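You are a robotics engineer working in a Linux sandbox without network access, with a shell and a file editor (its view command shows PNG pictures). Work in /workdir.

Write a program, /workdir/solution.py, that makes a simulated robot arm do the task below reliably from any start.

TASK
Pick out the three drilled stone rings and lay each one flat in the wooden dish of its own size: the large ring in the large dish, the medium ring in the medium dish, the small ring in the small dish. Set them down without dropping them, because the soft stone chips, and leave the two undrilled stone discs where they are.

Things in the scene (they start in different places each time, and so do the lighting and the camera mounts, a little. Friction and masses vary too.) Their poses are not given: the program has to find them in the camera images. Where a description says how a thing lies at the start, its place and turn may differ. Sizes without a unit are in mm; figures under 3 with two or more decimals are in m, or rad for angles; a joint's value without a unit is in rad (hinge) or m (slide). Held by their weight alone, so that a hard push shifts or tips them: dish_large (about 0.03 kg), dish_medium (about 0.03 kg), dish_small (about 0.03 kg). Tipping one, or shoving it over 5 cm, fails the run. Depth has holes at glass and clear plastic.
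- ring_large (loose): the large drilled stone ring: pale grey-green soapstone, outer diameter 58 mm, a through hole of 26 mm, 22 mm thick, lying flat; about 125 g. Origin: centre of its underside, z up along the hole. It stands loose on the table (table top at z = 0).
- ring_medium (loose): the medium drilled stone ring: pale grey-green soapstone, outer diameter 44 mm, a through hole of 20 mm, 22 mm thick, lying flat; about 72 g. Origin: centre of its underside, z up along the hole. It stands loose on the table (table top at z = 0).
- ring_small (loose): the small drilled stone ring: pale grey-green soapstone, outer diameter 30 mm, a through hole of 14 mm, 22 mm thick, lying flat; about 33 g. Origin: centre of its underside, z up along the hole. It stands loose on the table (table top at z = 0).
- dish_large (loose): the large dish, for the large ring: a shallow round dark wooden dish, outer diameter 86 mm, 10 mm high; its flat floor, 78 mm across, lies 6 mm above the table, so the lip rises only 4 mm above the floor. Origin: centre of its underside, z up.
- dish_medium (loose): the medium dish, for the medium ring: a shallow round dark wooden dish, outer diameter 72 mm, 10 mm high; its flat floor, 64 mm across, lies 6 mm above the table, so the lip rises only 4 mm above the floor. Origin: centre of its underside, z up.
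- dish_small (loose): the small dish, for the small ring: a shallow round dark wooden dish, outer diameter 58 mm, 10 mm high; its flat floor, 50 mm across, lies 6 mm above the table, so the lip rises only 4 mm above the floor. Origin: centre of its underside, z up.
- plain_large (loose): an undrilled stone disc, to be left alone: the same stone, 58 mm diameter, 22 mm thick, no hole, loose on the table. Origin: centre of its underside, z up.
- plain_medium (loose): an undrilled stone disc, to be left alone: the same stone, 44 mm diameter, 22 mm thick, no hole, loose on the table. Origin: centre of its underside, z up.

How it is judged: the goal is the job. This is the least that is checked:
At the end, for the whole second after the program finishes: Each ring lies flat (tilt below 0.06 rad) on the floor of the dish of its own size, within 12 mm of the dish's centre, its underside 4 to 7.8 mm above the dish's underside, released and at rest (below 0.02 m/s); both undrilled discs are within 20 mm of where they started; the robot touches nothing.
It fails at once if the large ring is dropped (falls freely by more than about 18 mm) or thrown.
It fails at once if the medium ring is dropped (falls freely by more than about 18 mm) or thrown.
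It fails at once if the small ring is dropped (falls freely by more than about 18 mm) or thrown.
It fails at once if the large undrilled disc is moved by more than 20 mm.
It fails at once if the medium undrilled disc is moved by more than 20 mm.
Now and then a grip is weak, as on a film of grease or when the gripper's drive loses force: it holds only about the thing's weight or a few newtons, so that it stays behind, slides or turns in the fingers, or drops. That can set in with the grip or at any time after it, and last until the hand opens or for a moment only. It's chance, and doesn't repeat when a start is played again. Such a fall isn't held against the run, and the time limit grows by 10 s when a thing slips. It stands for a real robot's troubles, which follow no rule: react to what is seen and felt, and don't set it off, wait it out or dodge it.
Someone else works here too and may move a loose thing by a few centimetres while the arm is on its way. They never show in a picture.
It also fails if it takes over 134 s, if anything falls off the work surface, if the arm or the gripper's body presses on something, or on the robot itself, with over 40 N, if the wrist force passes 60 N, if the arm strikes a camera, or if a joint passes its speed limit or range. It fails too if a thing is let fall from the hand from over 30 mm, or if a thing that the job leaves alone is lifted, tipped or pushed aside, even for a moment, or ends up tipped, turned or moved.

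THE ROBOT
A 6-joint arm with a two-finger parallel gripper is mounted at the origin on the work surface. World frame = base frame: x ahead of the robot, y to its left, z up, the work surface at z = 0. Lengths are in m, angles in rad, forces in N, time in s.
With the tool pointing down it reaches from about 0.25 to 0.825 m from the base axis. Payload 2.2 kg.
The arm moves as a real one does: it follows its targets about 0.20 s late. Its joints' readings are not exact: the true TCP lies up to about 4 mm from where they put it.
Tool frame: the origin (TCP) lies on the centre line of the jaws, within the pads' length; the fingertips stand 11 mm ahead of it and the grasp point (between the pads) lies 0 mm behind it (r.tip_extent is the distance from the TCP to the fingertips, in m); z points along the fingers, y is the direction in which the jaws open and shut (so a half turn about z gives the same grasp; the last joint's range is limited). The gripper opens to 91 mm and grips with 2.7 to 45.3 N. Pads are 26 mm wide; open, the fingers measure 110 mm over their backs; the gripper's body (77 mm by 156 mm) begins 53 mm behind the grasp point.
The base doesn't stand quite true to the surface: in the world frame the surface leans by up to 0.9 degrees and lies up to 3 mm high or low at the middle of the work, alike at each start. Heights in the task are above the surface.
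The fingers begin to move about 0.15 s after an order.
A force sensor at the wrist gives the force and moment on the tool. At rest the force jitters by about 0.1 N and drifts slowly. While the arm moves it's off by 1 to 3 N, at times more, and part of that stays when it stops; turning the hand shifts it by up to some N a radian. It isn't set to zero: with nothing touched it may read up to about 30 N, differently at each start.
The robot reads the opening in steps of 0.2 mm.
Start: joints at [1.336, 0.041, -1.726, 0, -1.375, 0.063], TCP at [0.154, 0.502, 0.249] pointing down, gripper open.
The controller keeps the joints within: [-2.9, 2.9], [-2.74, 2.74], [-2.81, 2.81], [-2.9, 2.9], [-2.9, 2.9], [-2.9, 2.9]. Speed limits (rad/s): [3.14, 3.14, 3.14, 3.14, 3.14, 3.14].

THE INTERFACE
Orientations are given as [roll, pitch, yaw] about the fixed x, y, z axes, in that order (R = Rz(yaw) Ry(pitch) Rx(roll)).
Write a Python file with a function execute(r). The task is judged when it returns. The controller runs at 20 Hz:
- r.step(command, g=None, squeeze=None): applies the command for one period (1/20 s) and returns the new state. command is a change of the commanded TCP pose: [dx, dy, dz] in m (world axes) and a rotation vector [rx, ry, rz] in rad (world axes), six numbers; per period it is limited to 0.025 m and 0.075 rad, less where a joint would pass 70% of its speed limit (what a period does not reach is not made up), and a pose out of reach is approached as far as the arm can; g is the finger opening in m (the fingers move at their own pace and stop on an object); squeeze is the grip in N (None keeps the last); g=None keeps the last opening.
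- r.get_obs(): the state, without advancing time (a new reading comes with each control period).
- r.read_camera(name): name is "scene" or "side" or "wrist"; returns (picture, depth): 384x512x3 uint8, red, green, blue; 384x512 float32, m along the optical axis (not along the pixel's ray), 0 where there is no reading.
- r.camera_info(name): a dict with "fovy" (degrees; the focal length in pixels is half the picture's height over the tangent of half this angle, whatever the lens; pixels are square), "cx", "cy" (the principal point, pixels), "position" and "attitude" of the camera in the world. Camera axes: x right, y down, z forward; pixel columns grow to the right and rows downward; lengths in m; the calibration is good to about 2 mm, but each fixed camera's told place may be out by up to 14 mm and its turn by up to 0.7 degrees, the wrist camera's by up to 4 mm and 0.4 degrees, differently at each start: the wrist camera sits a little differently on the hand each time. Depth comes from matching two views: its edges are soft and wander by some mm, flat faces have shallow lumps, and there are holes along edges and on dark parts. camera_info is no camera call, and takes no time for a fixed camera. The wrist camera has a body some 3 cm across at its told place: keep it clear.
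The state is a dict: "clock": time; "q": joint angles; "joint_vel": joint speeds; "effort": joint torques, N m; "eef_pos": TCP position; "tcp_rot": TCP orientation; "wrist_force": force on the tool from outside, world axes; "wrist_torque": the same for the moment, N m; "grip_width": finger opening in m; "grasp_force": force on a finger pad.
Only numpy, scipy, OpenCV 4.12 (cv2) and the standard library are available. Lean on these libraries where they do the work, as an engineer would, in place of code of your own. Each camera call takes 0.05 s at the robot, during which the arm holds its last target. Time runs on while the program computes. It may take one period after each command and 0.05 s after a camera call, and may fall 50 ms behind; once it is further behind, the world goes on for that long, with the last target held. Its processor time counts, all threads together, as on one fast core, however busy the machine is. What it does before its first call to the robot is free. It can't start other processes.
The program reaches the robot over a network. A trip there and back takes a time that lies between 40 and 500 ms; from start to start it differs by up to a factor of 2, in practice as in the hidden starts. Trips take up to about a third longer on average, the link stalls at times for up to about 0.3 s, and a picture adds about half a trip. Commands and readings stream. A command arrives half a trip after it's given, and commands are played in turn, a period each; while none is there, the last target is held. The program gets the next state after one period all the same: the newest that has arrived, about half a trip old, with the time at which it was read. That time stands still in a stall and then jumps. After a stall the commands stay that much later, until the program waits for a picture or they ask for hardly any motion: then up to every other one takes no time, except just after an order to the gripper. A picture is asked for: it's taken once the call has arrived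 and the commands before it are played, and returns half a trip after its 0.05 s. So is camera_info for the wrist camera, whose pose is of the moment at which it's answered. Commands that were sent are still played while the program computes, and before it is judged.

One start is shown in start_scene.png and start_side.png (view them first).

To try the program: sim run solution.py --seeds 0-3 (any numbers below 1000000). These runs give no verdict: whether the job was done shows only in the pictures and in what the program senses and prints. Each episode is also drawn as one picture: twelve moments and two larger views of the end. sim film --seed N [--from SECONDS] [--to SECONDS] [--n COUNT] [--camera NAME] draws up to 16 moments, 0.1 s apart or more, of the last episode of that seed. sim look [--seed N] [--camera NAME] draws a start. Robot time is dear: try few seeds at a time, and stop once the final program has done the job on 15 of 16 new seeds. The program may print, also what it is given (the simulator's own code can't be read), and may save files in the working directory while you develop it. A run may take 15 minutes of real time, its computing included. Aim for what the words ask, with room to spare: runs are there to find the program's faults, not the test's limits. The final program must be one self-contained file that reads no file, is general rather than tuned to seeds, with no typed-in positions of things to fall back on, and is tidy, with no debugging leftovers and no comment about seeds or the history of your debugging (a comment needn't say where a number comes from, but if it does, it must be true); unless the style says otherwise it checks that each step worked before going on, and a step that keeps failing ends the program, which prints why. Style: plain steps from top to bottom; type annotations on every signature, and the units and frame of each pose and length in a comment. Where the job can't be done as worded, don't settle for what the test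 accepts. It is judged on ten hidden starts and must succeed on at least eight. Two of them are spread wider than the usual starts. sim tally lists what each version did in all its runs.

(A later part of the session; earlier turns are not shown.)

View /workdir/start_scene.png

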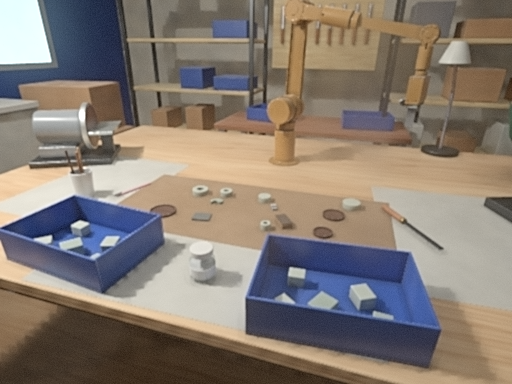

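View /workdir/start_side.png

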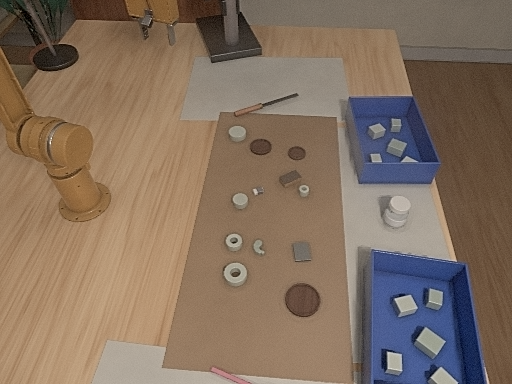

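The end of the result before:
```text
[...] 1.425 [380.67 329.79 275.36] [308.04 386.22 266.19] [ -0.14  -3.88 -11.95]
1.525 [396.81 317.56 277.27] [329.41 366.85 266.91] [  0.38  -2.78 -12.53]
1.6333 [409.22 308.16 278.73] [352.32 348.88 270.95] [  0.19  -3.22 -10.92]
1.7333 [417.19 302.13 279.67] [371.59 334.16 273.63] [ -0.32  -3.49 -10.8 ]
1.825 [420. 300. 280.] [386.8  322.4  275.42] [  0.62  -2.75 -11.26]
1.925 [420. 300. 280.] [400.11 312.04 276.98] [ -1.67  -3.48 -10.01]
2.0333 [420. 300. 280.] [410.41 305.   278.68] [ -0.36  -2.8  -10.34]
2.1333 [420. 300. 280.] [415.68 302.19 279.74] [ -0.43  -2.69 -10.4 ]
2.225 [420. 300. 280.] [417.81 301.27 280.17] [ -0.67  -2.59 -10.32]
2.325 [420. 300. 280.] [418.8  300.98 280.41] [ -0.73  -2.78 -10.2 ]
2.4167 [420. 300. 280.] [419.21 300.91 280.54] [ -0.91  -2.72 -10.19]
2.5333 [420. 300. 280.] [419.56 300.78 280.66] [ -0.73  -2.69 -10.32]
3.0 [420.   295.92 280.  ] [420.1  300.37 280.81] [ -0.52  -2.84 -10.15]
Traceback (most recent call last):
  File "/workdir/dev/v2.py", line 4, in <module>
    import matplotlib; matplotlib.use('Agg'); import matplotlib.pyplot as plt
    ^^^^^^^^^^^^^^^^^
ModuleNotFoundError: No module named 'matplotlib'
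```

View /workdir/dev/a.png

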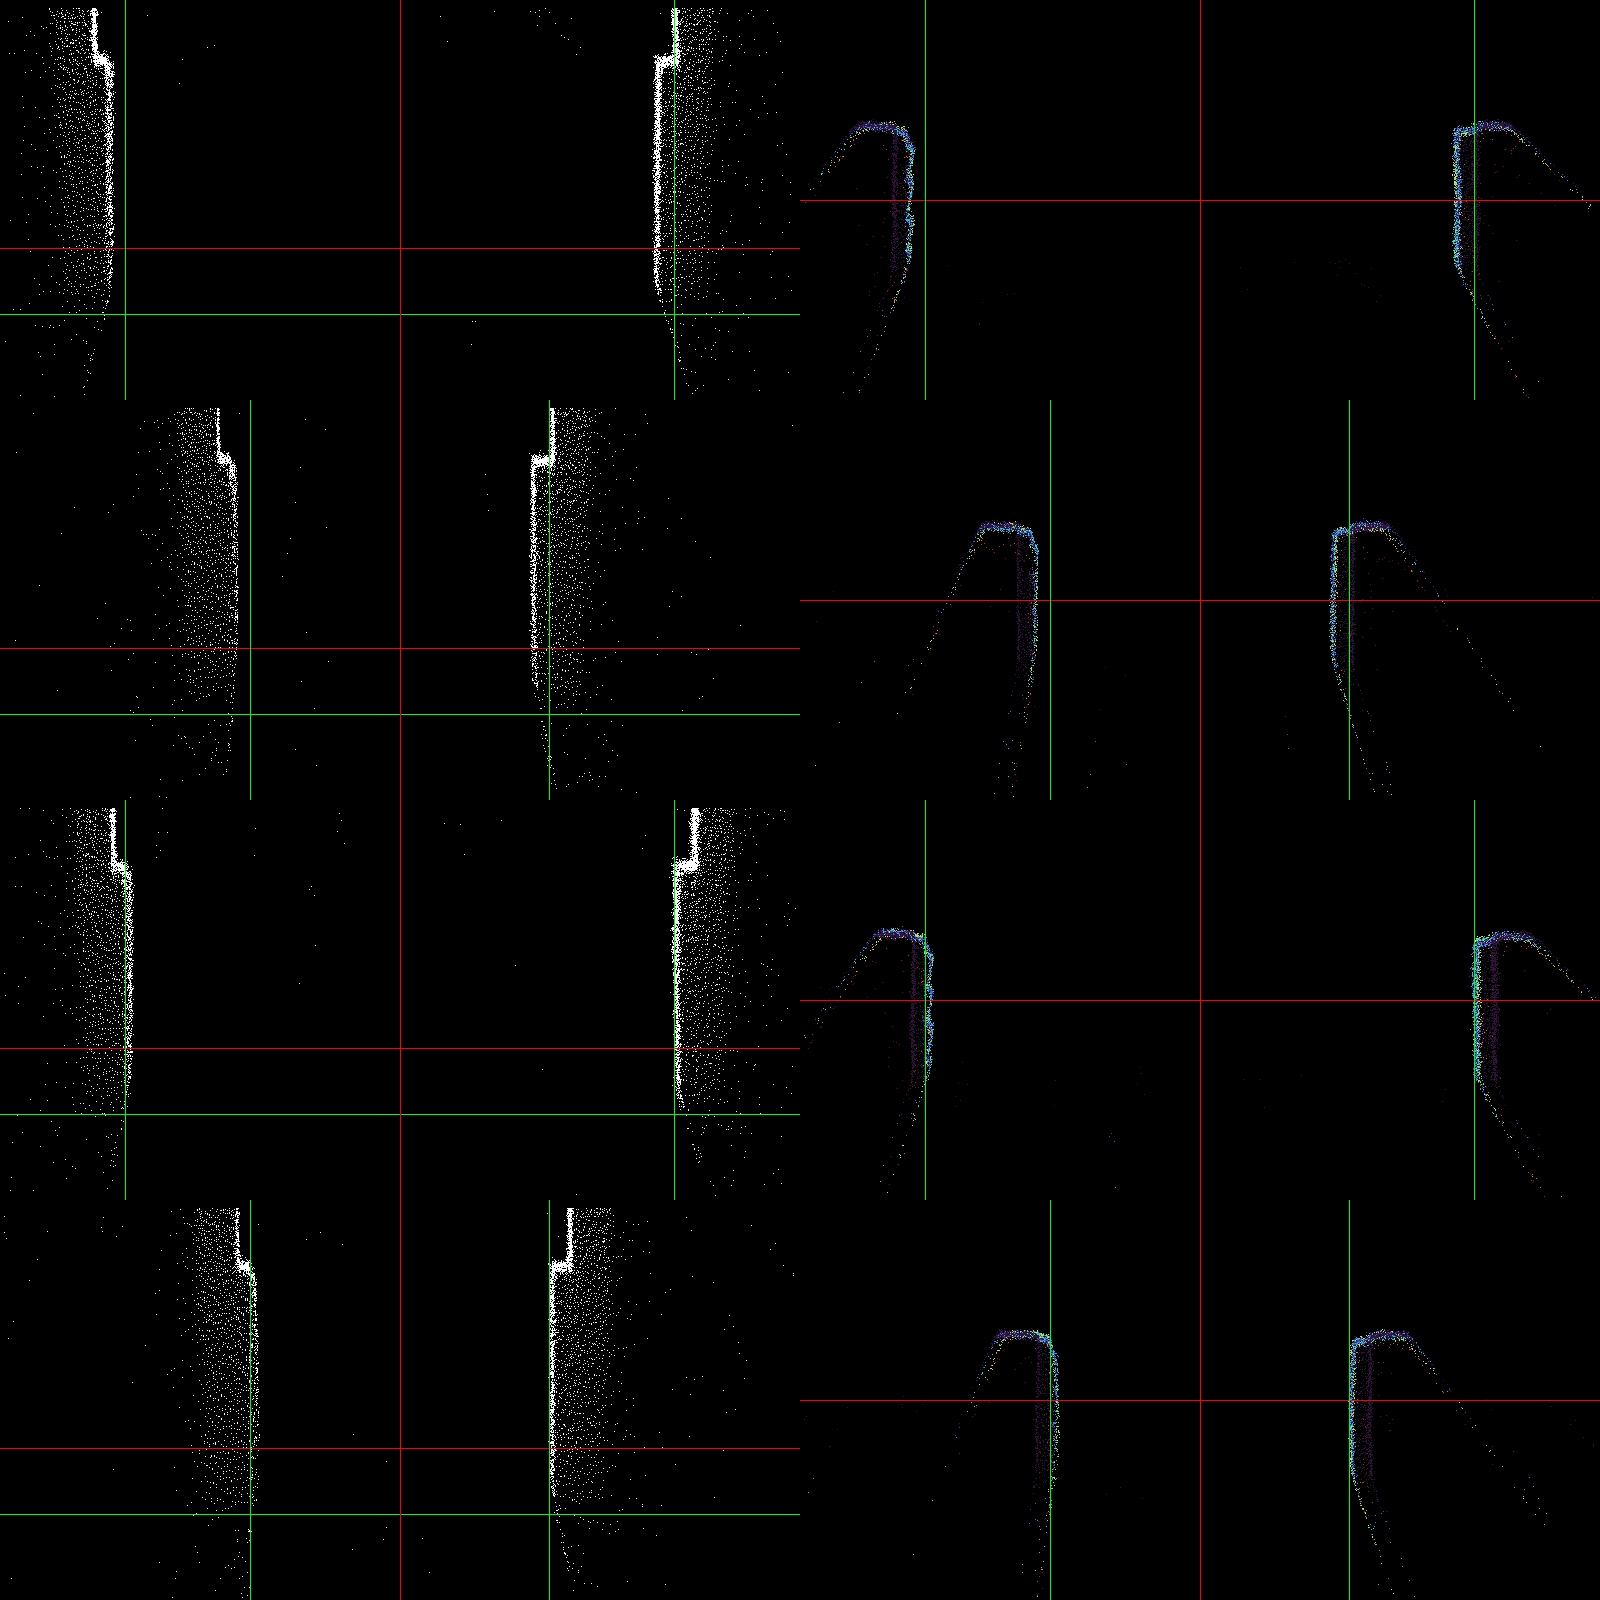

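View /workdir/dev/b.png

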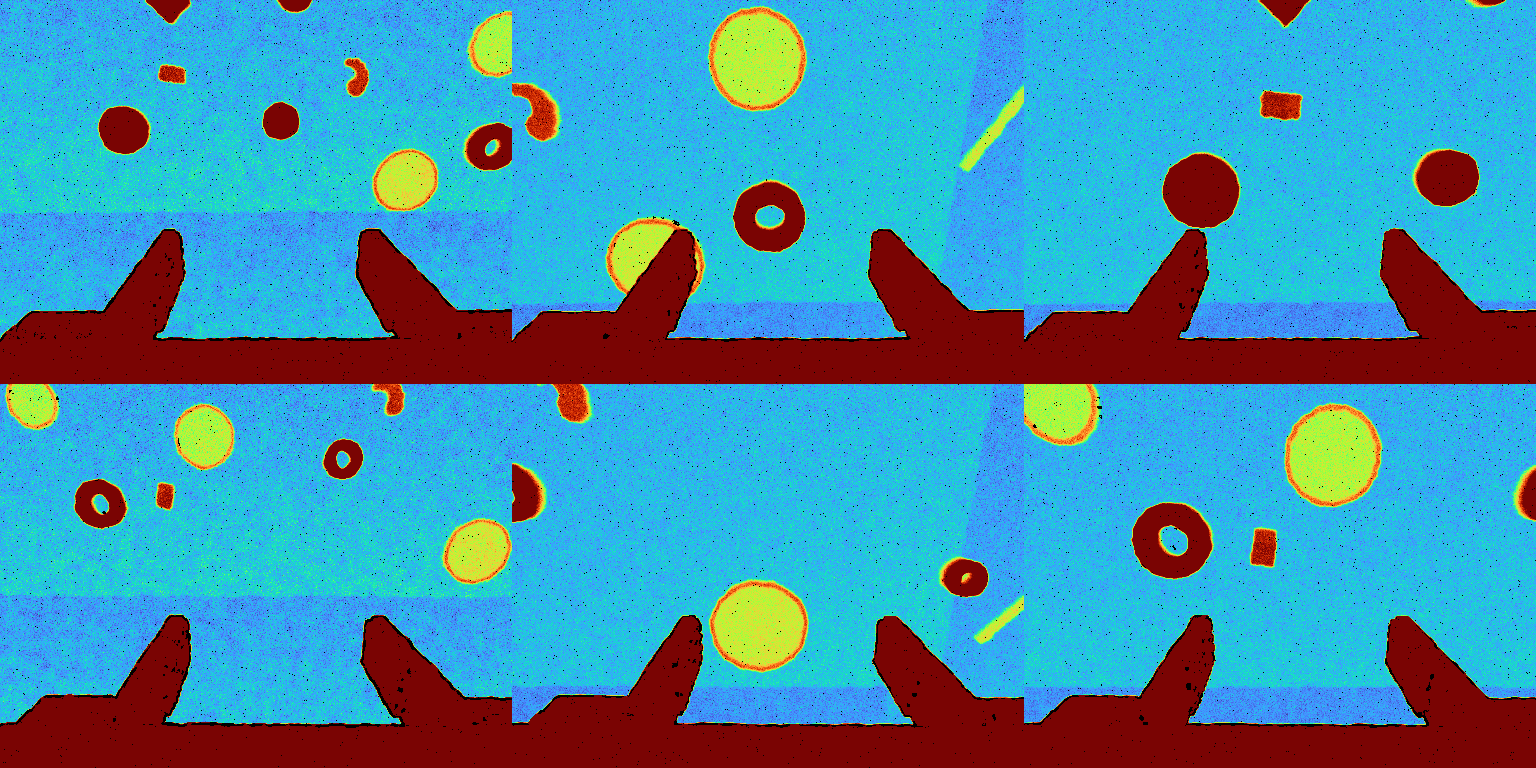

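```bash
cd /workdir; cat > solution.py <<'E'
"""Lay each drilled stone ring flat in the wooden dish of its own size.

Everything is found in the wrist camera's depth picture. Lengths are in m,
angles in rad, forces in N and times in s. "World" is the robot's base frame.
"Tool" has its origin at the TCP, z along the fingers, y across the jaws and
x towards the wrist camera. A "height" is measured up from the table.
"""
from dataclasses import dataclass, field
from typing import Any, Callable, Optional

import cv2
import numpy as np
from scipy import ndimage, optimize
from scipy.spatial.transform import Rotation

Array = np.ndarray
State = dict[str, Any]


@dataclass(frozen=True)
class Size:
    """A ring and the dish that belongs to it."""
    name: str
    ring_radius: float  # m, outside
    hole_radius: float  # m
    dish_radius: float  # m, outside


SIZES = (Size("large", 0.029, 0.013, 0.043),
         Size("medium", 0.022, 0.010, 0.036),
         Size("small", 0.015, 0.007, 0.029))
RING_THICKNESS = 0.022  # m
DISH_HEIGHT = 0.010     # m, table to top of the lip
LIP_HEIGHT = 0.004      # m, dish floor to top of the lip
LIP_WIDTH = 0.004       # m

# The hand, m, tool frame.
FULL_OPENING = 0.091
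FINGER_HALF_WIDTH = 0.013       # along x
FINGER_THICKNESS = 0.010        # along y
FINGER_FRONT_X = 0.012          # the fingers' face towards the camera
PAD_HEEL_Z = -0.031             # the pads' end towards the wrist
BODY_HALF_SIZE = (0.039, 0.078)  # along x and y
BODY_Z = -0.053                 # where the gripper's body begins

# Where the camera is sent to search the space in front of the arm: TCP, m, world.
SEARCH_POSES = [np.array([x, y, 0.36]) for x, y in
                ((0.49, 0.3), (0.49, 0.0), (0.49, -0.3),
                 (0.36, -0.35), (0.36, 0.0), (0.36, 0.35),
                 (0.6, 0.3), (0.6, 0.0), (0.6, -0.3))]
REACH = (0.27, 0.78)    # m from the base axis, kept to while carrying

LOOK_HEIGHT = 0.12      # m, TCP above a thing for a close look and for empty travel
LOOK_SETBACK = 0.05     # m, TCP behind a thing along tool x, so that the hand doesn't hide it
CARRY_HEIGHT = 0.042    # m, the ring's underside above the table
GRIP_LEVELS = (0.008, 0.012)  # m, fingertips above the ring's underside, best first
GRIP_PLAY = 0.010       # m, pad to ring before closing
RELEASE_PLAY = 0.005    # m, pad to ring after opening
SQUEEZE = 20.0          # N

PERIOD = 0.05           # s
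TRAVEL_SPEED = 0.45     # m/s at the peak, hand empty
CARRY_SPEED = 0.25      # m/s at the peak
NEAR_SPEED = 0.06       # m/s at the peak, down among the things
TOUCH_SPEED = 0.003     # m/s
TURN_SPEED = 1.3        # rad/s at the peak
ACCELERATION = 1.2      # m/s^2
TOUCH_FORCE = 1.5       # N, the ring has met the dish's floor
BUMP_FORCE = 8.0        # N, the hand has met something it shouldn't
ATTEMPTS = 5            # per ring

MAP_CELL = 0.003                     # m
MAP_CORNER = np.array([-0.1, -0.9])  # m, world x and y of cell (0, 0)
MAP_SHAPE = (400, 600)
UP = np.array([0.0, 0.0, 1.0])       # world


class StepFailed(Exception):
    """A step's check failed; the message says why."""


@dataclass
class Circle:
    """The top of a ring or of a dish's lip."""
    centre: Array  # m, world unless said otherwise
    normal: Array  # unit, out of the top, same frame


@dataclass
class View:
    """One depth picture from the wrist camera."""
    tcp: Array           # m, world
    tool: Rotation       # tool to world
    origin: Array        # m, world, the camera's place
    camera: Rotation     # camera to world
    lens: Array          # 3x3 camera matrix, pixels
    points: Array        # rows x columns x 3, m, world; NaN on the hand or without a reading
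    table_point: Array   # m, world
    table_normal: Array  # unit, world


@dataclass
class Station:
    """The robot and what has been learnt about its surroundings."""
    robot: Any
    tcp: Array             # m, world, where the commands sent so far lead
    tool: Rotation         # tool to world, likewise
    lens: Array            # 3x3 camera matrix, pixels
    mount_place: Array     # m, tool, the wrist camera's place
    mount_turn: Rotation   # camera to tool
    rings: dict[Size, Circle] = field(default_factory=dict)   # as last seen
    dishes: dict[Size, Circle] = field(default_factory=dict)  # as last seen
    heights: Array = field(default_factory=lambda: np.zeros(MAP_SHAPE))  # m, per map cell


# ---------------------------------------------------------------- moving

def pointing_down(yaw: float) -> Rotation:
    """Tool to world, fingers down and tool x at yaw (rad, about world z)."""
    return Rotation.from_euler("xyz", [np.pi, 0.0, yaw])


def yaw_of(tool: Rotation) -> float:
    """The heading of tool x (rad, about world z)."""
    ahead = tool.apply([1.0, 0.0, 0.0])
    return float(np.arctan2(ahead[1], ahead[0]))


def turn_between(start: Array, end: Array) -> Rotation:
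    """The shortest turn that takes one unit vector to another."""
    return Rotation.align_vectors([end], [start])[0]


def angle_between(one: Array, other: Array) -> float:
    """The angle (rad) between two unit vectors."""
    return float(np.arccos(np.clip(one @ other, -1.0, 1.0)))


def move(st: Station, path: Array, tool: Rotation, speed: float,
         watch: Optional[Callable[[State], None]] = None) -> None:
    """Send the TCP smoothly to a point or along points (m, world), turning to tool.

    speed is the peak in m/s; watch sees each state and may raise StepFailed.
    """
    path = np.vstack([st.tcp, path])
    run = np.r_[0.0, np.cumsum(np.linalg.norm(np.diff(path, axis=0), axis=1))]
    turn = (tool * st.tool.inv()).as_rotvec()
    duration = max(1.5 * run[-1] / speed, 1.5 * np.linalg.norm(turn) / TURN_SPEED,
                   np.sqrt(6.0 * run[-1] / ACCELERATION), 2 * PERIOD)
    phase = np.linspace(0.0, 1.0, int(np.ceil(duration / PERIOD)) + 1)
    share = 3 * phase**2 - 2 * phase**3
    for done, gain in zip(share[1:], np.diff(share)):
        point = np.array([np.interp(done * run[-1], run, axis) for axis in path.T])
        state = st.robot.step(np.r_[point - st.tcp, turn * gain])
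        st.tcp, st.tool = point, Rotation.from_rotvec(turn * gain) * st.tool
        if watch:
            watch(state)


def hold(st: Station, periods: int) -> State:
    """Keep the target for some control periods."""
    for _ in range(periods):
        state = st.robot.step(np.zeros(6))
    return state


def settle(st: Station) -> State:
    """Wait until the arm is at rest, and count further moves from where it stands."""
    hold(st, 5)
    st.robot.camera_info("wrist")  # answered only after all commands have been played
    for _ in range(40):
        state = hold(st, 1)
        if np.abs(state["joint_vel"]).max() < 0.008:
            break
    st.tcp, st.tool = np.array(state["eef_pos"]), Rotation.from_euler("xyz", state["tcp_rot"])
    return state


def move_fingers(st: Station, opening: float) -> State:
    """Order an opening (m) and wait until the fingers have stopped."""
    st.robot.step(np.zeros(6), g=opening, squeeze=SQUEEZE)
    hold(st, 5)
    st.robot.camera_info("wrist")
    earlier = st.robot.get_obs()
    for _ in range(25):
        state = hold(st, 2)
        if state["clock"] - earlier["clock"] > 1.5 * PERIOD:
            if abs(state["grip_width"] - earlier["grip_width"]) < 0.0003:
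                break
            earlier = state
    return state


def lower(st: Station, target: Array, tool: Rotation) -> State:
    """From rest, go slowly down to target (m, world); back off on meeting anything."""
    start, resting = st.tcp, st.robot.get_obs()["wrist_force"][2]

    def watch(state: State) -> None:
        if state["wrist_force"][2] - resting > BUMP_FORCE:
            move(st, start, st.tool, CARRY_SPEED)
            raise StepFailed("met something on the way down")

    move(st, target, tool, NEAR_SPEED, watch)
    state = settle(st)
    watch(state)
    return state


def rise(st: Station) -> None:
    """Take the empty hand straight up, clear of the things."""
    if st.tcp[2] < LOOK_HEIGHT - 0.02:
        move(st, np.r_[st.tcp[:2], LOOK_HEIGHT], st.tool, CARRY_SPEED)


# ---------------------------------------------------------------- seeing

def read_points(st: Station) -> Array:
    """A wrist picture as points (rows x columns x 3, m, tool); NaN without a reading."""
    depth = st.robot.read_camera("wrist")[1]
    gap, nearest = ndimage.distance_transform_edt(depth == 0, return_indices=True)
    depth = cv2.medianBlur(depth[tuple(nearest)], 3)
    depth[gap > 3] = np.nan
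    rows, columns = np.indices(depth.shape)
    pixels = np.dstack([columns, rows, np.ones(depth.shape)]) * depth[..., None]
    return pixels @ (st.mount_turn.as_matrix() @ np.linalg.inv(st.lens)).T + st.mount_place


def fit_plane(points: Array, tolerance: float) -> tuple[Array, Array]:
    """Point (m) and upward normal of the plane that holds most points, within tolerance (m)."""
    points = points[::max(1, len(points) // 1500)]
    first, second, third = points[np.random.default_rng(0).integers(len(points), size=(3, 80))]
    normals = np.cross(second - first, third - first)
    lengths = np.linalg.norm(normals, axis=1)
    inliers = np.abs(points @ normals.T - np.sum(first * normals, axis=1)) < tolerance * lengths
    chosen = inliers[:, inliers.sum(axis=0).argmax()]
    for _ in range(3):
        point = points[chosen].mean(axis=0)
        normal = np.linalg.svd(points[chosen] - point, full_matrices=False)[2][2]
        chosen = np.abs((points - point) @ normal) < tolerance
    return point, normal * np.sign(normal[2])


def height_of(view: View, points: Array) -> Array:
    """Heights (m) of points (m, world)."""
    return (points - view.table_point) @ view.table_normal


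def at_height(view: View, xy: Array, height: float) -> Array:
    """Points (m, world) over xy (m, world) at a height (m)."""
    slope = view.table_normal[:2] / view.table_normal[2]
    z = view.table_point[2] - (xy - view.table_point[:2]) @ slope + height
    return np.concatenate([xy, z[..., None]], axis=-1)


def map_cells(xy: Array) -> tuple[Array, Array]:
    """Map indices of places (m, world)."""
    cells = np.clip(np.round((xy - MAP_CORNER) / MAP_CELL), 0, np.array(MAP_SHAPE) - 1).astype(int)
    return cells[..., 0], cells[..., 1]


def widened(mask: Array) -> Array:
    """A picture mask grown over the soft depth edge around it."""
    return cv2.dilate(mask.astype(np.uint8), np.ones((7, 7), np.uint8)) > 0


def look(st: Station) -> View:
    """Come to rest, take a picture, and enter what it shows in the height map."""
    opening = settle(st)["grip_width"]
    local = read_points(st)
    state = st.robot.get_obs()
    tcp, tool = np.array(state["eef_pos"]), Rotation.from_euler("xyz", state["tcp_rot"])

    x, y, z = np.abs(local[..., 0]), np.abs(local[..., 1]), local[..., 2]
    fingers = ((x < FINGER_HALF_WIDTH + 0.002) & (z < st.robot.tip_extent + 0.002)
               & (y > opening / 2 - 0.002) & (y < opening / 2 + FINGER_THICKNESS + 0.003))
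    body = (z < PAD_HEEL_Z) & (x < BODY_HALF_SIZE[0] + 0.01) & (y < BODY_HALF_SIZE[1] + 0.01)
    points = local @ tool.as_matrix().T + tcp
    points[widened(fingers | body)] = np.nan
    low = points[np.abs(points[..., 2]) < 0.02]
    if len(low) < 5000:
        raise StepFailed("the wrist camera doesn't see the table")
    view = View(tcp, tool, tcp + tool.apply(st.mount_place), tool * st.mount_turn,
                st.lens, points, *fit_plane(low, 0.002))

    between_jaws = widened((x < 0.04) & (y < opening / 2) & (z < 0.035))
    around = points[np.isfinite(points[..., 2]) & ~between_jaws]
    cells = map_cells(around[:, :2])
    st.heights[cells] = 0.0
    np.maximum.at(st.heights, cells, height_of(view, around))
    return view


def seen_towards(view: View, targets: Array) -> Array:
    """The points (m, world) that the camera sees in the direction of targets (m, world)."""
    rays = (targets - view.origin) @ view.camera.as_matrix() @ view.lens.T
    column, row = np.moveaxis(np.round(rays[..., :2] / rays[..., 2:]).astype(int), -1, 0)
    rows, columns = view.points.shape[:2]
    inside = (row >= 0) & (row < rows) & (column >= 0) & (column < columns)
    return np.where(inside[..., None], view.points[row * inside, column * inside], np.nan)


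def spokes(circle: Circle, radii: Array) -> Array:
    """Points (72 x radii x 3, m, world) in the circle's plane at radii (m) from its centre."""
    angles = np.linspace(0.0, 2 * np.pi, 72, endpoint=False)
    level = np.c_[np.cos(angles), np.sin(angles), np.zeros(72)]
    return circle.centre + turn_between(UP, circle.normal).apply(level)[:, None] * radii[:, None]


def candidates(view: View, around: Array, reach: float, radius: float,
               top: float, band: tuple[float, float]) -> list[Array]:
    """Likely centres (m, world) of round things, best first.

    They lie within reach (m) of around (m, world), have this radius (m) and a
    top at about this height (m), and their heights fall within band (m).
    """
    cell, rim = 0.002, 0.006  # m
    offsets = np.arange(-reach - radius - rim, reach + radius + rim, cell)
    grid = at_height(view, around[:2] + np.dstack(np.meshgrid(offsets, offsets)), top)
    heights = height_of(view, seen_towards(view, grid))
    evidence = ((heights > band[0]) & (heights < band[1])).astype(np.float32) - (heights <= band[0])

    half = int((radius + rim) / cell) + 1
    beyond = np.hypot(*np.mgrid[-half:half + 1, -half:half + 1]) * cell - radius
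    inner, outer = (beyond > -rim) & (beyond < 0), (beyond > 0) & (beyond < rim)
    score = cv2.filter2D(evidence, -1, (inner / inner.sum() - outer / outer.sum()) / 2,
                         borderType=cv2.BORDER_CONSTANT)
    peaks = (score == ndimage.maximum_filter(score, 9)) & (score > 0.15)
    return list(grid[peaks][np.argsort(-score[peaks])][:6])


def fit_outline(view: View, guess: Circle, radius: float, least_seen: float) -> Optional[Circle]:
    """Centre a circle of this radius (m) on the edge where the guess's plane falls away.

    None unless the outline is such a circle and the share least_seen of it shows.
    """
    radii = radius + np.arange(-0.007, 0.007, 0.0005)  # m
    circle = guess
    for _ in range(3):
        samples = spokes(circle, radii)
        above = (seen_towards(view, samples) - circle.centre) @ circle.normal
        on, below = np.abs(above) < 0.003, above <= -0.003
        falls = on[:, :-3] & on[:, 1:-2] & on[:, 2:-1] & below[:, 3:]
        edge = samples[np.arange(72), falls.argmax(axis=1) + 2][falls.any(axis=1)]
        if len(edge) < 72 * least_seen:
            return None
        plane = turn_between(UP, circle.normal).as_matrix()[:, :2]
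        flat = (edge - circle.centre) @ plane
        fit = optimize.least_squares(lambda shift: np.linalg.norm(flat - shift, axis=1) - radius,
                                     np.zeros(2), loss="cauchy", f_scale=0.001, x_scale=0.001)
        circle = Circle(circle.centre + plane @ fit.x, circle.normal)
    matching = np.sum(np.abs(fit.fun) < 0.0022)
    in_sight = np.sum((on | below)[:, np.abs(radii - radius) < 0.003].all(axis=1))
    return circle if matching >= max(72 * least_seen, 0.7 * in_sight) else None


def fit_ring(view: View, size: Size, guess: Array, least_seen: float) -> Optional[Circle]:
    """The top of a drilled ring of this size near guess (m, world), level or not."""
    points = seen_towards(view, spokes(Circle(guess, UP), np.arange(0.004, size.ring_radius + 0.004, 0.001)))
    points = points[(np.linalg.norm(points - guess, axis=-1) < size.ring_radius + 0.012)
                    & (height_of(view, points) > DISH_HEIGHT + 0.003)]
    if len(points) < 100:
        return None
    point, normal = fit_plane(points, 0.0012)
    start = Circle(guess - normal * ((guess - point) @ normal), normal)
    ring = fit_outline(view, start, size.ring_radius, least_seen)
    if ring is None:
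        return None
    middle = seen_towards(view, spokes(ring, np.array([0.2, 0.4]) * size.hole_radius))
    drilled = np.mean((middle - ring.centre) @ ring.normal > -0.003) < 0.3
    return ring if drilled and np.isfinite(middle).mean() > 0.5 else None


def find_ring(view: View, size: Size, around: Array, reach: float) -> Optional[Circle]:
    """The ring of this size, lying within reach (m) of around (m, world)."""
    for guess in candidates(view, around, reach, size.ring_radius, RING_THICKNESS, (0.015, 0.05)):
        ring = fit_ring(view, size, guess, 0.45)
        if ring is not None:
            return ring
    return None


def find_dish(view: View, size: Size, around: Array, reach: float, least_seen: float) -> Optional[Circle]:
    """The lip of the dish of this size, within reach (m) of around (m, world)."""
    top = DISH_HEIGHT - 0.001  # m, a narrow lip reads a little low
    for guess in candidates(view, around, reach, size.dish_radius, top, (0.003, 0.012)):
        dish = fit_outline(view, Circle(guess, view.table_normal), size.dish_radius, least_seen)
        if dish is None:
            continue
        inside = size.dish_radius - LIP_WIDTH - np.array([0.003, 0.004, 0.005])
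        floor = height_of(view, seen_towards(view, spokes(dish, inside)))
        floor = floor[floor < DISH_HEIGHT + 0.002]
        if len(floor) > 20 and abs(np.median(floor) + LIP_HEIGHT - DISH_HEIGHT) < 0.0025:
            return Circle(at_height(view, dish.centre[:2], np.median(floor) + LIP_HEIGHT), dish.normal)
    return None


def find_held_ring(view: View, size: Size) -> Circle:
    """The top of the ring between the fingers, in the tool frame."""
    for z in (-0.003, 0.005):  # m, tool: as gripped, and slid down
        ring = fit_ring(view, size, view.tcp + view.tool.apply([0.0, 0.0, z]), 0.3)
        if ring is not None:
            return Circle(view.tool.inv().apply(ring.centre - view.tcp), view.tool.inv().apply(ring.normal))
    raise StepFailed("the ring isn't to be seen between the fingers")


# ---------------------------------------------------------------- planning

def map_places() -> Array:
    """Every map cell's place (rows x columns x 2, m, world)."""
    return MAP_CORNER + MAP_CELL * np.dstack(np.indices(MAP_SHAPE))


def box_clearance(points: Array, half_size: tuple[float, float], offset: float) -> float:
    """The least distance (m) from points (m, tool x and y) to two boxes at y = +-offset (m)."""
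    outside = np.abs(np.abs(points) - [0.0, offset]) - half_size
    return float(np.linalg.norm(np.maximum(outside, 0.0), axis=1).min(initial=np.inf))


def choose_yaw(st: Station, centre: Array, radius: float, play: float,
               tip_height: float, preferred: float) -> tuple[float, float]:
    """A yaw (rad, world) at which the hand fits round a ring, and its clearance (m).

    The ring has this centre (m, world) and radius (m); the pads stand play (m)
    off it, and the fingertips come down to tip_height (m).
    """
    offsets = map_places() - centre[:2]
    distance = np.linalg.norm(offsets, axis=-1)
    nearby = (distance > radius + 0.006) & (distance < 0.11)
    by_fingers = offsets[nearby & (st.heights > tip_height - 0.0025)]
    by_body = offsets[nearby & (st.heights > tip_height + st.robot.tip_extent - BODY_Z - 0.02)]
    options = []
    for yaw in np.arctan2(centre[1], centre[0]) + np.radians(np.arange(-100, 101, 5)):
        axes = pointing_down(yaw).as_matrix()[:2, :2]
        clearance = min(box_clearance(by_fingers @ axes, (FINGER_HALF_WIDTH, FINGER_THICKNESS / 2),
                                      radius + play + FINGER_THICKNESS / 2),
                        box_clearance(by_body @ axes, BODY_HALF_SIZE, 0.0))
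        options.append((min(clearance, 0.02) - 0.003 * abs(yaw - preferred), yaw, clearance))
    return max(options)[1:]


def choose_route(st: Station, size: Size, start: Array, end: Array) -> Array:
    """A short curve (points, m, world) from start to end that passes over as little as it can."""
    places = map_places()
    own = ((np.linalg.norm(places - start[:2], axis=-1) < size.ring_radius + 0.008)
           | (np.linalg.norm(places - st.dishes[size].centre[:2], axis=-1) < size.dish_radius + 0.008))
    to_low = MAP_CELL * ndimage.distance_transform_edt(own | (st.heights < 0.005))
    to_tall = MAP_CELL * ndimage.distance_transform_edt(own | (st.heights < CARRY_HEIGHT - 0.007))

    phase = np.linspace(0.0, 1.0, 60)
    line = start + phase[:, None] * (end - start)
    sideways = np.cross(UP, end - start)  # as long as the line, so the bends scale with it
    bends = np.stack(np.meshgrid(np.linspace(-0.4, 0.4, 17), np.linspace(-0.15, 0.15, 7),
                                 np.linspace(-0.1, 0.1, 5)), axis=-1).reshape(-1, 3)
    routes = line + (bends @ np.sin(np.outer([1, 2, 3], np.pi * phase)))[..., None] * sideways
    cells = map_cells(routes[:, 1:, :2])
    from_base = np.linalg.norm(routes[:, 1:, :2], axis=-1)
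    cost = (1.0 + 300 * np.maximum(size.ring_radius + 0.02 - to_low[cells], 0.0)
            + 1e4 * np.maximum(BODY_HALF_SIZE[1] + 0.02 - to_tall[cells], 0.0)
            + 1e4 * np.abs(from_base - np.clip(from_base, *REACH)))
    return routes[np.argmin(np.sum(cost * np.linalg.norm(np.diff(routes, axis=1), axis=-1), axis=1))]


# ---------------------------------------------------------------- the steps

def connect(robot: Any) -> Station:
    """Read the arm's pose and the wrist camera's told mounting."""
    info, state = robot.camera_info("wrist"), robot.get_obs()
    tcp, tool = np.array(state["eef_pos"]), Rotation.from_euler("xyz", state["tcp_rot"])
    focal = 192 / np.tan(np.radians(info["fovy"]) / 2)  # pixels
    lens = np.array([[focal, 0.0, info["cx"]], [0.0, focal, info["cy"]], [0.0, 0.0, 1.0]])
    return Station(robot, tcp, tool, lens, tool.inv().apply(info["position"] - tcp),
                   tool.inv() * Rotation.from_euler("xyz", info["attitude"]))


def calibrate_camera(st: Station) -> None:
    """Correct the camera's told place by where it sees the open fingers."""
    points = read_points(st).reshape(-1, 3)
    x, y, z = points[(np.abs(points[:, 0]) < 0.02) & (np.abs(points[:, 2] + 0.02) < 0.02)].T
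    faces = (np.abs(x) < 0.006) & (z > -0.024) & (np.abs(np.abs(y) - FULL_OPENING / 2) < 0.007)
    left, right = y[faces & (y < 0)], y[faces & (y > 0)]
    if min(len(left), len(right)) < 30:
        raise StepFailed("the wrist camera doesn't see the finger pads")
    middle, half_gap = (np.median(right) + np.median(left)) / 2, (np.median(right) - np.median(left)) / 2
    behind_face = np.abs(y - middle) - half_gap
    front = x[(np.abs(behind_face - 0.006) < 0.002) & (z > -0.024)]
    heel = z[(np.abs(behind_face - 0.0016) < 0.0008) & (z < -0.024) & (np.abs(x) < 0.006)]
    if min(len(front), len(heel)) < 10:
        raise StepFailed("the wrist camera doesn't see the fingers' edges")
    error = np.array([np.median(front) - FINGER_FRONT_X, middle, np.median(heel) - PAD_HEEL_Z])  # m, tool
    st.mount_place = st.mount_place - error
    print(f"camera mounting corrected by {np.round(-1000 * error, 1)} mm")


def search(st: Station) -> None:
    """Look from above until every ring and dish has a known place."""
    rise(st)
    st.robot.step(np.zeros(6), g=FULL_OPENING)
    for pose in SEARCH_POSES:
        move(st, pose, pointing_down(0.0), TRAVEL_SPEED)
        view = look(st)
        for size in SIZES:
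            if size not in st.rings and (ring := find_ring(view, size, pose, 0.3)):
                st.rings[size] = ring
            if size not in st.dishes and (dish := find_dish(view, size, pose, 0.3, 0.5)):
                st.dishes[size] = dish
        if len(st.rings) == len(st.dishes) == len(SIZES):
            return
    missing = ([f"the {size.name} ring" for size in SIZES if size not in st.rings]
               + [f"the {size.name} dish" for size in SIZES if size not in st.dishes])
    raise StepFailed("can't find " + " or ".join(missing))


def look_at(st: Station, place: Array) -> View:
    """Take a close look, hand empty, at a place (m, world)."""
    bearing = np.arctan2(place[1], place[0])
    tool = pointing_down(np.clip(yaw_of(st.tool), bearing - np.pi / 2, bearing + np.pi / 2))
    rise(st)
    st.robot.step(np.zeros(6), g=FULL_OPENING)
    move(st, np.r_[place[:2], LOOK_HEIGHT] - tool.apply([LOOK_SETBACK / 2, 0.0, 0.0]), tool, TRAVEL_SPEED)
    return look(st)


def relocate_ring(st: Station, view: View, size: Size) -> Circle:
    """The ring, near where it was last seen; it counts as lost if it isn't there."""
    ring = find_ring(view, size, st.rings.pop(size).centre, 0.1)
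    if ring is None:
        raise StepFailed("the ring isn't where it was last seen")
    st.rings[size] = ring
    return ring


def plan_grip(st: Station, view: View, size: Size, ring: Circle) -> tuple[Array, Rotation, float]:
    """TCP (m, world), tool to world and opening (m) for a grip that touches nothing else."""
    underside = float(height_of(view, ring.centre)) - RING_THICKNESS
    tilted = angle_between(ring.normal, view.table_normal) > 0.06
    lean = turn_between(UP, ring.normal if tilted else view.table_normal)
    for least_clearance in (0.005, 0.001):  # m
        for play in (GRIP_PLAY, GRIP_PLAY / 2):
            for level in GRIP_LEVELS:
                yaw, clearance = choose_yaw(st, ring.centre, size.ring_radius, play,
                                            underside + level, yaw_of(st.tool))
                if clearance > least_clearance:
                    tcp = ring.centre + lean.apply(UP) * (level + st.robot.tip_extent - RING_THICKNESS)
                    return tcp, lean * pointing_down(yaw), 2 * (size.ring_radius + play)
    raise StepFailed("there is no room for the fingers beside the ring")


def pick(st: Station, size: Size) -> Circle:
    """Grip the ring and lift it just off its support; returns its top in the tool frame."""
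    view = look_at(st, st.rings[size].centre)
    ring = relocate_ring(st, view, size)

    # Hover with the fingertips above the stones until the ring is seen right below.
    for _ in range(4):
        tcp, tool, opening = plan_grip(st, view, size, ring)
        move(st, tcp - tool.apply([0.0, 0.0, 0.03]), tool, CARRY_SPEED)
        view = look(st)
        aimed_at, ring = ring, relocate_ring(st, view, size)
        if np.linalg.norm(ring.centre - aimed_at.centre) < 0.005:
            break
    else:
        raise StepFailed("the ring keeps moving")

    tcp = tcp + ring.centre - aimed_at.centre
    st.robot.step(np.zeros(6), g=opening)
    move(st, tcp - tool.apply([0.0, 0.0, 0.025]), tool, NEAR_SPEED)
    lower(st, tcp, tool)
    if np.linalg.norm(find_held_ring(look(st), size).centre[:2]) > 0.005:
        raise StepFailed("the ring isn't midway between the fingers")
    if abs(move_fingers(st, 0.0)["grip_width"] - 2 * size.ring_radius) > 0.004:
        raise StepFailed("the fingers didn't close on the ring")

    gripped_at = tool.inv().apply(ring.centre - tcp)
    move(st, st.tcp + 0.008 * UP, st.tool, NEAR_SPEED)
    held = find_held_ring(look(st), size)
    print(f"   held {np.round(1000*held.centre,1)} planned {np.round(1000*gripped_at,1)} n {np.round(held.normal,3)}")
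    if held.centre[2] - gripped_at[2] > 0.003:
        raise StepFailed("the ring slid in the fingers as it was lifted")
    return held


def check_grip(st: Station, size: Size, state: State) -> None:
    """Fail if the fingers have closed past the ring, noting where it was lost."""
    if state["grip_width"] < 2 * size.ring_radius - 0.005:
        st.rings[size] = Circle(np.r_[state["eef_pos"][:2], RING_THICKNESS], UP)
        raise StepFailed("the ring slipped out of the fingers")


def pose_over_dish(held: Circle, dish: Circle, yaw: float, gap: float) -> tuple[Array, Rotation]:
    """TCP (m, world) and tool to world that hold the ring level, gap (m) above the dish's floor."""
    tool = pointing_down(yaw)
    levelling = turn_between(tool.apply(held.normal), dish.normal).as_rotvec()
    allowed = min(1.0, 0.25 / max(np.linalg.norm(levelling), 1e-9))
    tool = Rotation.from_rotvec(levelling * allowed) * tool
    top = dish.centre + dish.normal * (gap - LIP_HEIGHT + RING_THICKNESS)
    return top - tool.apply(held.centre), tool


def carry(st: Station, size: Size, held: Circle) -> None:
    """Bring the ring to just short of its dish, where the camera sees the dish past it."""
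    dish = st.dishes[size]
    yaw, _ = choose_yaw(st, dish.centre, size.ring_radius, RELEASE_PLAY, DISH_HEIGHT + 0.005, yaw_of(st.tool))
    end, tool = pose_over_dish(held, dish, yaw, CARRY_HEIGHT - DISH_HEIGHT + LIP_HEIGHT)
    start = np.r_[st.tcp[:2], max(st.tcp[2], end[2])]
    watch = lambda state: check_grip(st, size, state)
    move(st, start, st.tool, CARRY_SPEED / 2, watch)
    move(st, choose_route(st, size, start, end), tool, CARRY_SPEED, watch)


def touch_down(st: Station, size: Size, depth: float) -> None:
    """Creep down by at most depth (m) until the dish takes the ring's weight."""
    resting = np.mean([hold(st, 1)["wrist_force"][2] for _ in range(3)])
    step = -UP * TOUCH_SPEED * PERIOD
    for _ in range(int(depth / (TOUCH_SPEED * PERIOD))):
        state = st.robot.step(np.r_[step, np.zeros(3)])
        st.tcp = st.tcp + step
        check_grip(st, size, state)
        if state["wrist_force"][2] - resting > TOUCH_FORCE:
            print(f"   touch after {1000*_*TOUCH_SPEED*PERIOD:.1f}")
            return
    print("   no touch")


def set_down(st: Station, size: Size) -> None:
    """Centre the ring over its dish in stages, lower it onto the floor, and let go."""
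    yaw, gaps = yaw_of(st.tool), [0.012, 0.0025]  # m, ring's underside above the floor
    for _ in range(6):
        view = look(st)
        check_grip(st, size, st.robot.get_obs())
        st.rings[size] = Circle(np.r_[st.tcp[:2], RING_THICKNESS], UP)
        held = find_held_ring(view, size)
        dish = find_dish(view, size, st.dishes[size].centre, 0.08, 0.18)
        if dish is None:
            print("   dish hidden")
            move(st, np.r_[st.tcp[:2], 0.08], st.tool, CARRY_SPEED / 2)
            move(st, np.r_[st.dishes[size].centre[:2], 0.08] - st.tool.apply([LOOK_SETBACK, 0.0, 0.0]),
                 st.tool, CARRY_SPEED / 2)
            continue
        st.dishes[size] = dish
        tcp, tool = pose_over_dish(held, dish, yaw, 0.0)
        print(f"   held {np.round(1000*held.centre,1)} n {np.round(held.normal,3)} dish {np.round(1000*dish.centre,1)} to go {np.round(1000*(tcp-st.tcp),1)}")
        off_centre, gap = np.linalg.norm((tcp - st.tcp)[:2]), st.tcp[2] - tcp[2]
        if off_centre > 0.005:
            level = np.r_[tcp[:2], max(st.tcp[2], tcp[2] + CARRY_HEIGHT - DISH_HEIGHT)]
            move(st, np.r_[st.tcp[:2], level[2]], st.tool, NEAR_SPEED)
            move(st, level, tool, CARRY_SPEED / 2)
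        elif gap > 0.014:
            lower(st, tcp + 0.008 * UP, tool)
        else:
            lower(st, tcp + 0.002 * UP, tool)
            touch_down(st, size, 0.006)
            move_fingers(st, 2 * (size.ring_radius + RELEASE_PLAY))
            st.rings[size] = Circle(dish.centre, dish.normal)
            return
    raise StepFailed("can't line the ring up with its dish")


def let_go(st: Station, size: Size) -> None:
    """After a failed step: put down whatever is still held, open, and rise."""
    state = settle(st)
    if abs(state["grip_width"] - 2 * size.ring_radius) < 0.005:
        move(st, st.tcp - 0.004 * UP, st.tool, NEAR_SPEED)
        settle(st)
        touch_down(st, size, 0.006)
        move_fingers(st, 2 * (size.ring_radius + RELEASE_PLAY))
    rise(st)


def check_placed(st: Station, size: Size) -> None:
    """Fail unless the ring is seen lying flat and central on its dish's floor."""
    view = look_at(st, st.dishes[size].centre)
    ring = relocate_ring(st, view, size)
    dish = find_dish(view, size, st.dishes[size].centre, 0.08, 0.3)
    if dish is None:
        del st.dishes[size]
        raise StepFailed("the dish isn't where it was last seen")
    st.dishes[size] = dish
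    off_centre = np.linalg.norm((ring.centre - dish.centre)[:2])
    gap = ring.centre[2] - RING_THICKNESS - (dish.centre[2] - LIP_HEIGHT)
    tilt = angle_between(ring.normal, dish.normal)
    finding = f"{1000 * off_centre:.1f} mm off centre, {1000 * gap:.1f} mm above the floor, tilted {tilt:.3f} rad"
    if off_centre > 0.008 or abs(gap) > 0.002 or tilt > 0.05:
        raise StepFailed("the ring lies " + finding)
    print(f"{st.robot.get_obs()['clock']:.1f} s: the {size.name} ring is in its dish, {finding}")


def lay_ring(st: Station, size: Size) -> None:
    """Take one ring to its dish, starting over when a step fails."""
    for _ in range(ATTEMPTS):
        if len(st.rings) + len(st.dishes) < 2 * len(SIZES):
            search(st)
        try:
            held = pick(st, size)
            carry(st, size, held)
            set_down(st, size)
            check_placed(st, size)
            return
        except StepFailed as failure:
            print(f"{st.robot.get_obs()['clock']:.1f} s: {size.name} ring: {failure}")
            let_go(st, size)
    raise StepFailed(f"the {size.name} ring isn't in its dish after {ATTEMPTS} attempts")


def execute(r: Any) -> None:
    """Do the job with robot r."""
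    st = connect(r)
    try:
        calibrate_camera(st)
        search(st)
        for size in SIZES:
            lay_ring(st, size)
        print("done: all three rings lie in their dishes")
    except StepFailed as failure:
        print(f"stopped: {failure}")
    rise(st)
    settle(st)
E
cat > dev/off.py <<'E'
import sys,pickle,glob,time,numpy as np
sys.path.insert(0,'/workdir')
import solution as S
np.set_printoptions(precision=1,suppress=True,linewidth=150)
class Fake:
    tip_extent=.011
    def __init__(s,shot): s.shot=shot
    def read_camera(s,n): return s.shot[0],s.shot[1].copy()
    def camera_info(s,n): return s.shot[2]
    def get_obs(s): return s.shot[3]
    def step(s,*a,**k): return s.shot[3]
if __name__=='__main__':
  for f in sorted(glob.glob('dev/p0_*.pkl')):
    d=pickle.load(open(f,'rb')); st=S.connect(Fake((*d['wrist'],d['obs']))); S.calibrate_camera(st)
  for f in sorted(glob.glob('dev/p1_*.pkl')):
    d=pickle.load(open(f,'rb'))
    for k,sh in enumerate(d['shots']):
        st=S.connect(Fake(sh)); print(k,st.mount_place*1000)
        if k<7:S.calibrate_camera(st)
        t=time.process_time();v=S.look(st);t1=time.process_time()
        for z in S.SIZES:
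            a=S.find_ring(v,z,v.tcp,.3);b=S.find_dish(v,z,v.tcp,.3,.5)
            if a:print('    ring',z.name,a.centre*1000,a.normal*100)
            if b:print('    dish',z.name,b.centre*1000)
        print('    t',t1-t,time.process_time()-t1)
E
OMP_NUM_THREADS=1 OPENBLAS_NUM_THREADS=1 python3 dev/off.py
```

```text
camera mounting corrected by [-0.3  2.7  0.3] mm
camera mounting corrected by [ 0.5 -1.4  0.5] mm
camera mounting corrected by [ 1.2 -0.6 -0.8] mm
camera mounting corrected by [-1.8 -0.2  1.1] mm
0 [  80.5  -10.6 -139.8]
camera mounting corrected by [-0.3  2.7  0.4] mm
    dish small [330.8 403.   12.8]
    t 0.035826632000000025 0.14302750999999997
1 [  80.5  -10.6 -139.8]
camera mounting corrected by [-0.3  2.7  0.3] mm
    ring large [ 431.3 -291.7   18.2] [ -0.   -1.4 100. ]
    dish large [ 384.1 -191.8    7.9]
    dish medium [ 551.1 -282.4    6. ]
    t 0.03275538599999994 0.20103111299999998
2 [  80.5  -10.6 -139.8]
camera mounting corrected by [-0.3  2.7  0.4] mm
    dish large [ 383.6 -193.4    8.5]
    dish medium [ 551.6 -284.6    7.1]
    t 0.029690659000000008 0.17892142300000002
3 [  80.5  -10.6 -139.8]
camera mounting corrected by [-0.2  2.7  0.3] mm
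    ring large [ 430.9 -293.2   19. ] [  0.5  -1.2 100. ]
    dish large [ 383.9 -194.5    8. ]
    dish medium [ 550.5 -284.7    6.6]
    t 0.027080932999999918 0.16738899600000012
4 [  80.5  -10.6 -139.8]
camera mounting corrected by [-0.3  2.7  0.3] mm
    ring large [ 432.3 -292.4   18.7] [  0.3  -0.6 100. ]
    dish large [ 384.9 -192.5    7.9]
    t 0.029369457000000043 0.15740671299999986
5 [  80.5  -10.6 -139.8]
camera mounting corrected by [-0.3  2.7  0.4] mm
    t 0.029120228000000026 0.14887026300000006
6 [  80.5  -10.6 -139.8]
camera mounting corrected by [-0.3  2.7  0.4] mm
    t 0.02621780100000004 0.13944422199999984
7 [  80.5  -10.6 -139.8]
    dish small [330.1 401.9  12.6]
    t 0.03128865199999997 0.12327463399999994
8 [  80.5  -10.6 -139.8]
    dish small [331.9 404.7  13. ]
    t 0.027384632999999603 0.14066739500000036
0 [  80.5  -10.6 -139.8]
camera mounting corrected by [ 1.1 -0.5 -0.7] mm
    dish medium [542.6  72.7   9.9]
    dish small [581.  268.4  10.7]
    t 0.030267779999999966 0.14946074499999984
1 [  80.5  -10.6 -139.8]
camera mounting corrected by [ 1.2 -0.5 -0.8] mm
    ring large [465.1 199.5  22. ] [  0.1  -0.9 100. ]
    dish large [ 403.4 -280.4    8.3]
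    ring medium [517.1 -92.9  20.5] [  0.8   1.1 100. ]
    dish medium [542.3  71.4   9.5]
    dish small [581.5 265.8  10.3]
    t 0.030421470000000284 0.15655954099999958
2 [  80.5  -10.6 -139.8]
camera mounting corrected by [ 1.2 -0.4 -0.7] mm
    dish large [ 403.7 -282.5    7.6]
    ring medium [518.6 -96.3  19.8] [ -0.2  -1.  100. ]
    ring small [ 452.4 -449.3   18.3] [ -1.2   0.4 100. ]
    t 0.029196537000000244 0.14637300799999986
3 [  80.5  -10.6 -139.8]
camera mounting corrected by [ 1.1 -0.5 -0.7] mm
    dish large [ 404.  -281.8    7.1]
    ring small [ 451.4 -447.8   17.9] [ -0.5   0.6 100. ]
    t 0.0291120170000001 0.13334976799999998
4 [  80.5  -10.6 -139.8]
camera mounting corrected by [ 1.2 -0.5 -0.8] mm
    dish large [ 404.4 -279.9    7.9]
    ring medium [517.6 -93.4  20.3] [  0.4  -0.1 100. ]
    dish medium [543.2  70.1   9.1]
    t 0.0309732420000004 0.14669656799999986
5 [  80.5  -10.6 -139.8]
camera mounting corrected by [ 1.1 -0.5 -0.8] mm
    ring large [481.7 192.1  22.1] [  0.2  -0.6 100. ]
    dish medium [542.9  72.1   9.5]
    t 0.03099664099999977 0.1469333100000001
6 [  80.5  -10.6 -139.8]
camera mounting corrected by [ 1.2 -0.6 -0.8] mm
    ring large [482.2 194.4  22.3] [  0.3  -0.7 100. ]
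    dish small [580.8 268.9  10.5]
    t 0.029759378999999697 0.13874288000000012
7 [  80.5  -10.6 -139.8]
    ring large [484.8 194.   21.4] [  0.1  -0.6 100. ]
    dish small [581.2 268.1  10.2]
    t 0.03038369999999979 0.12504100900000026
8 [  80.5  -10.6 -139.8]
    ring large [481.  193.6  21.7] [  0.1  -0.2 100. ]
    dish small [580.  267.9   9.7]
    t 0.03109630199999991 0.13861382000000022
```

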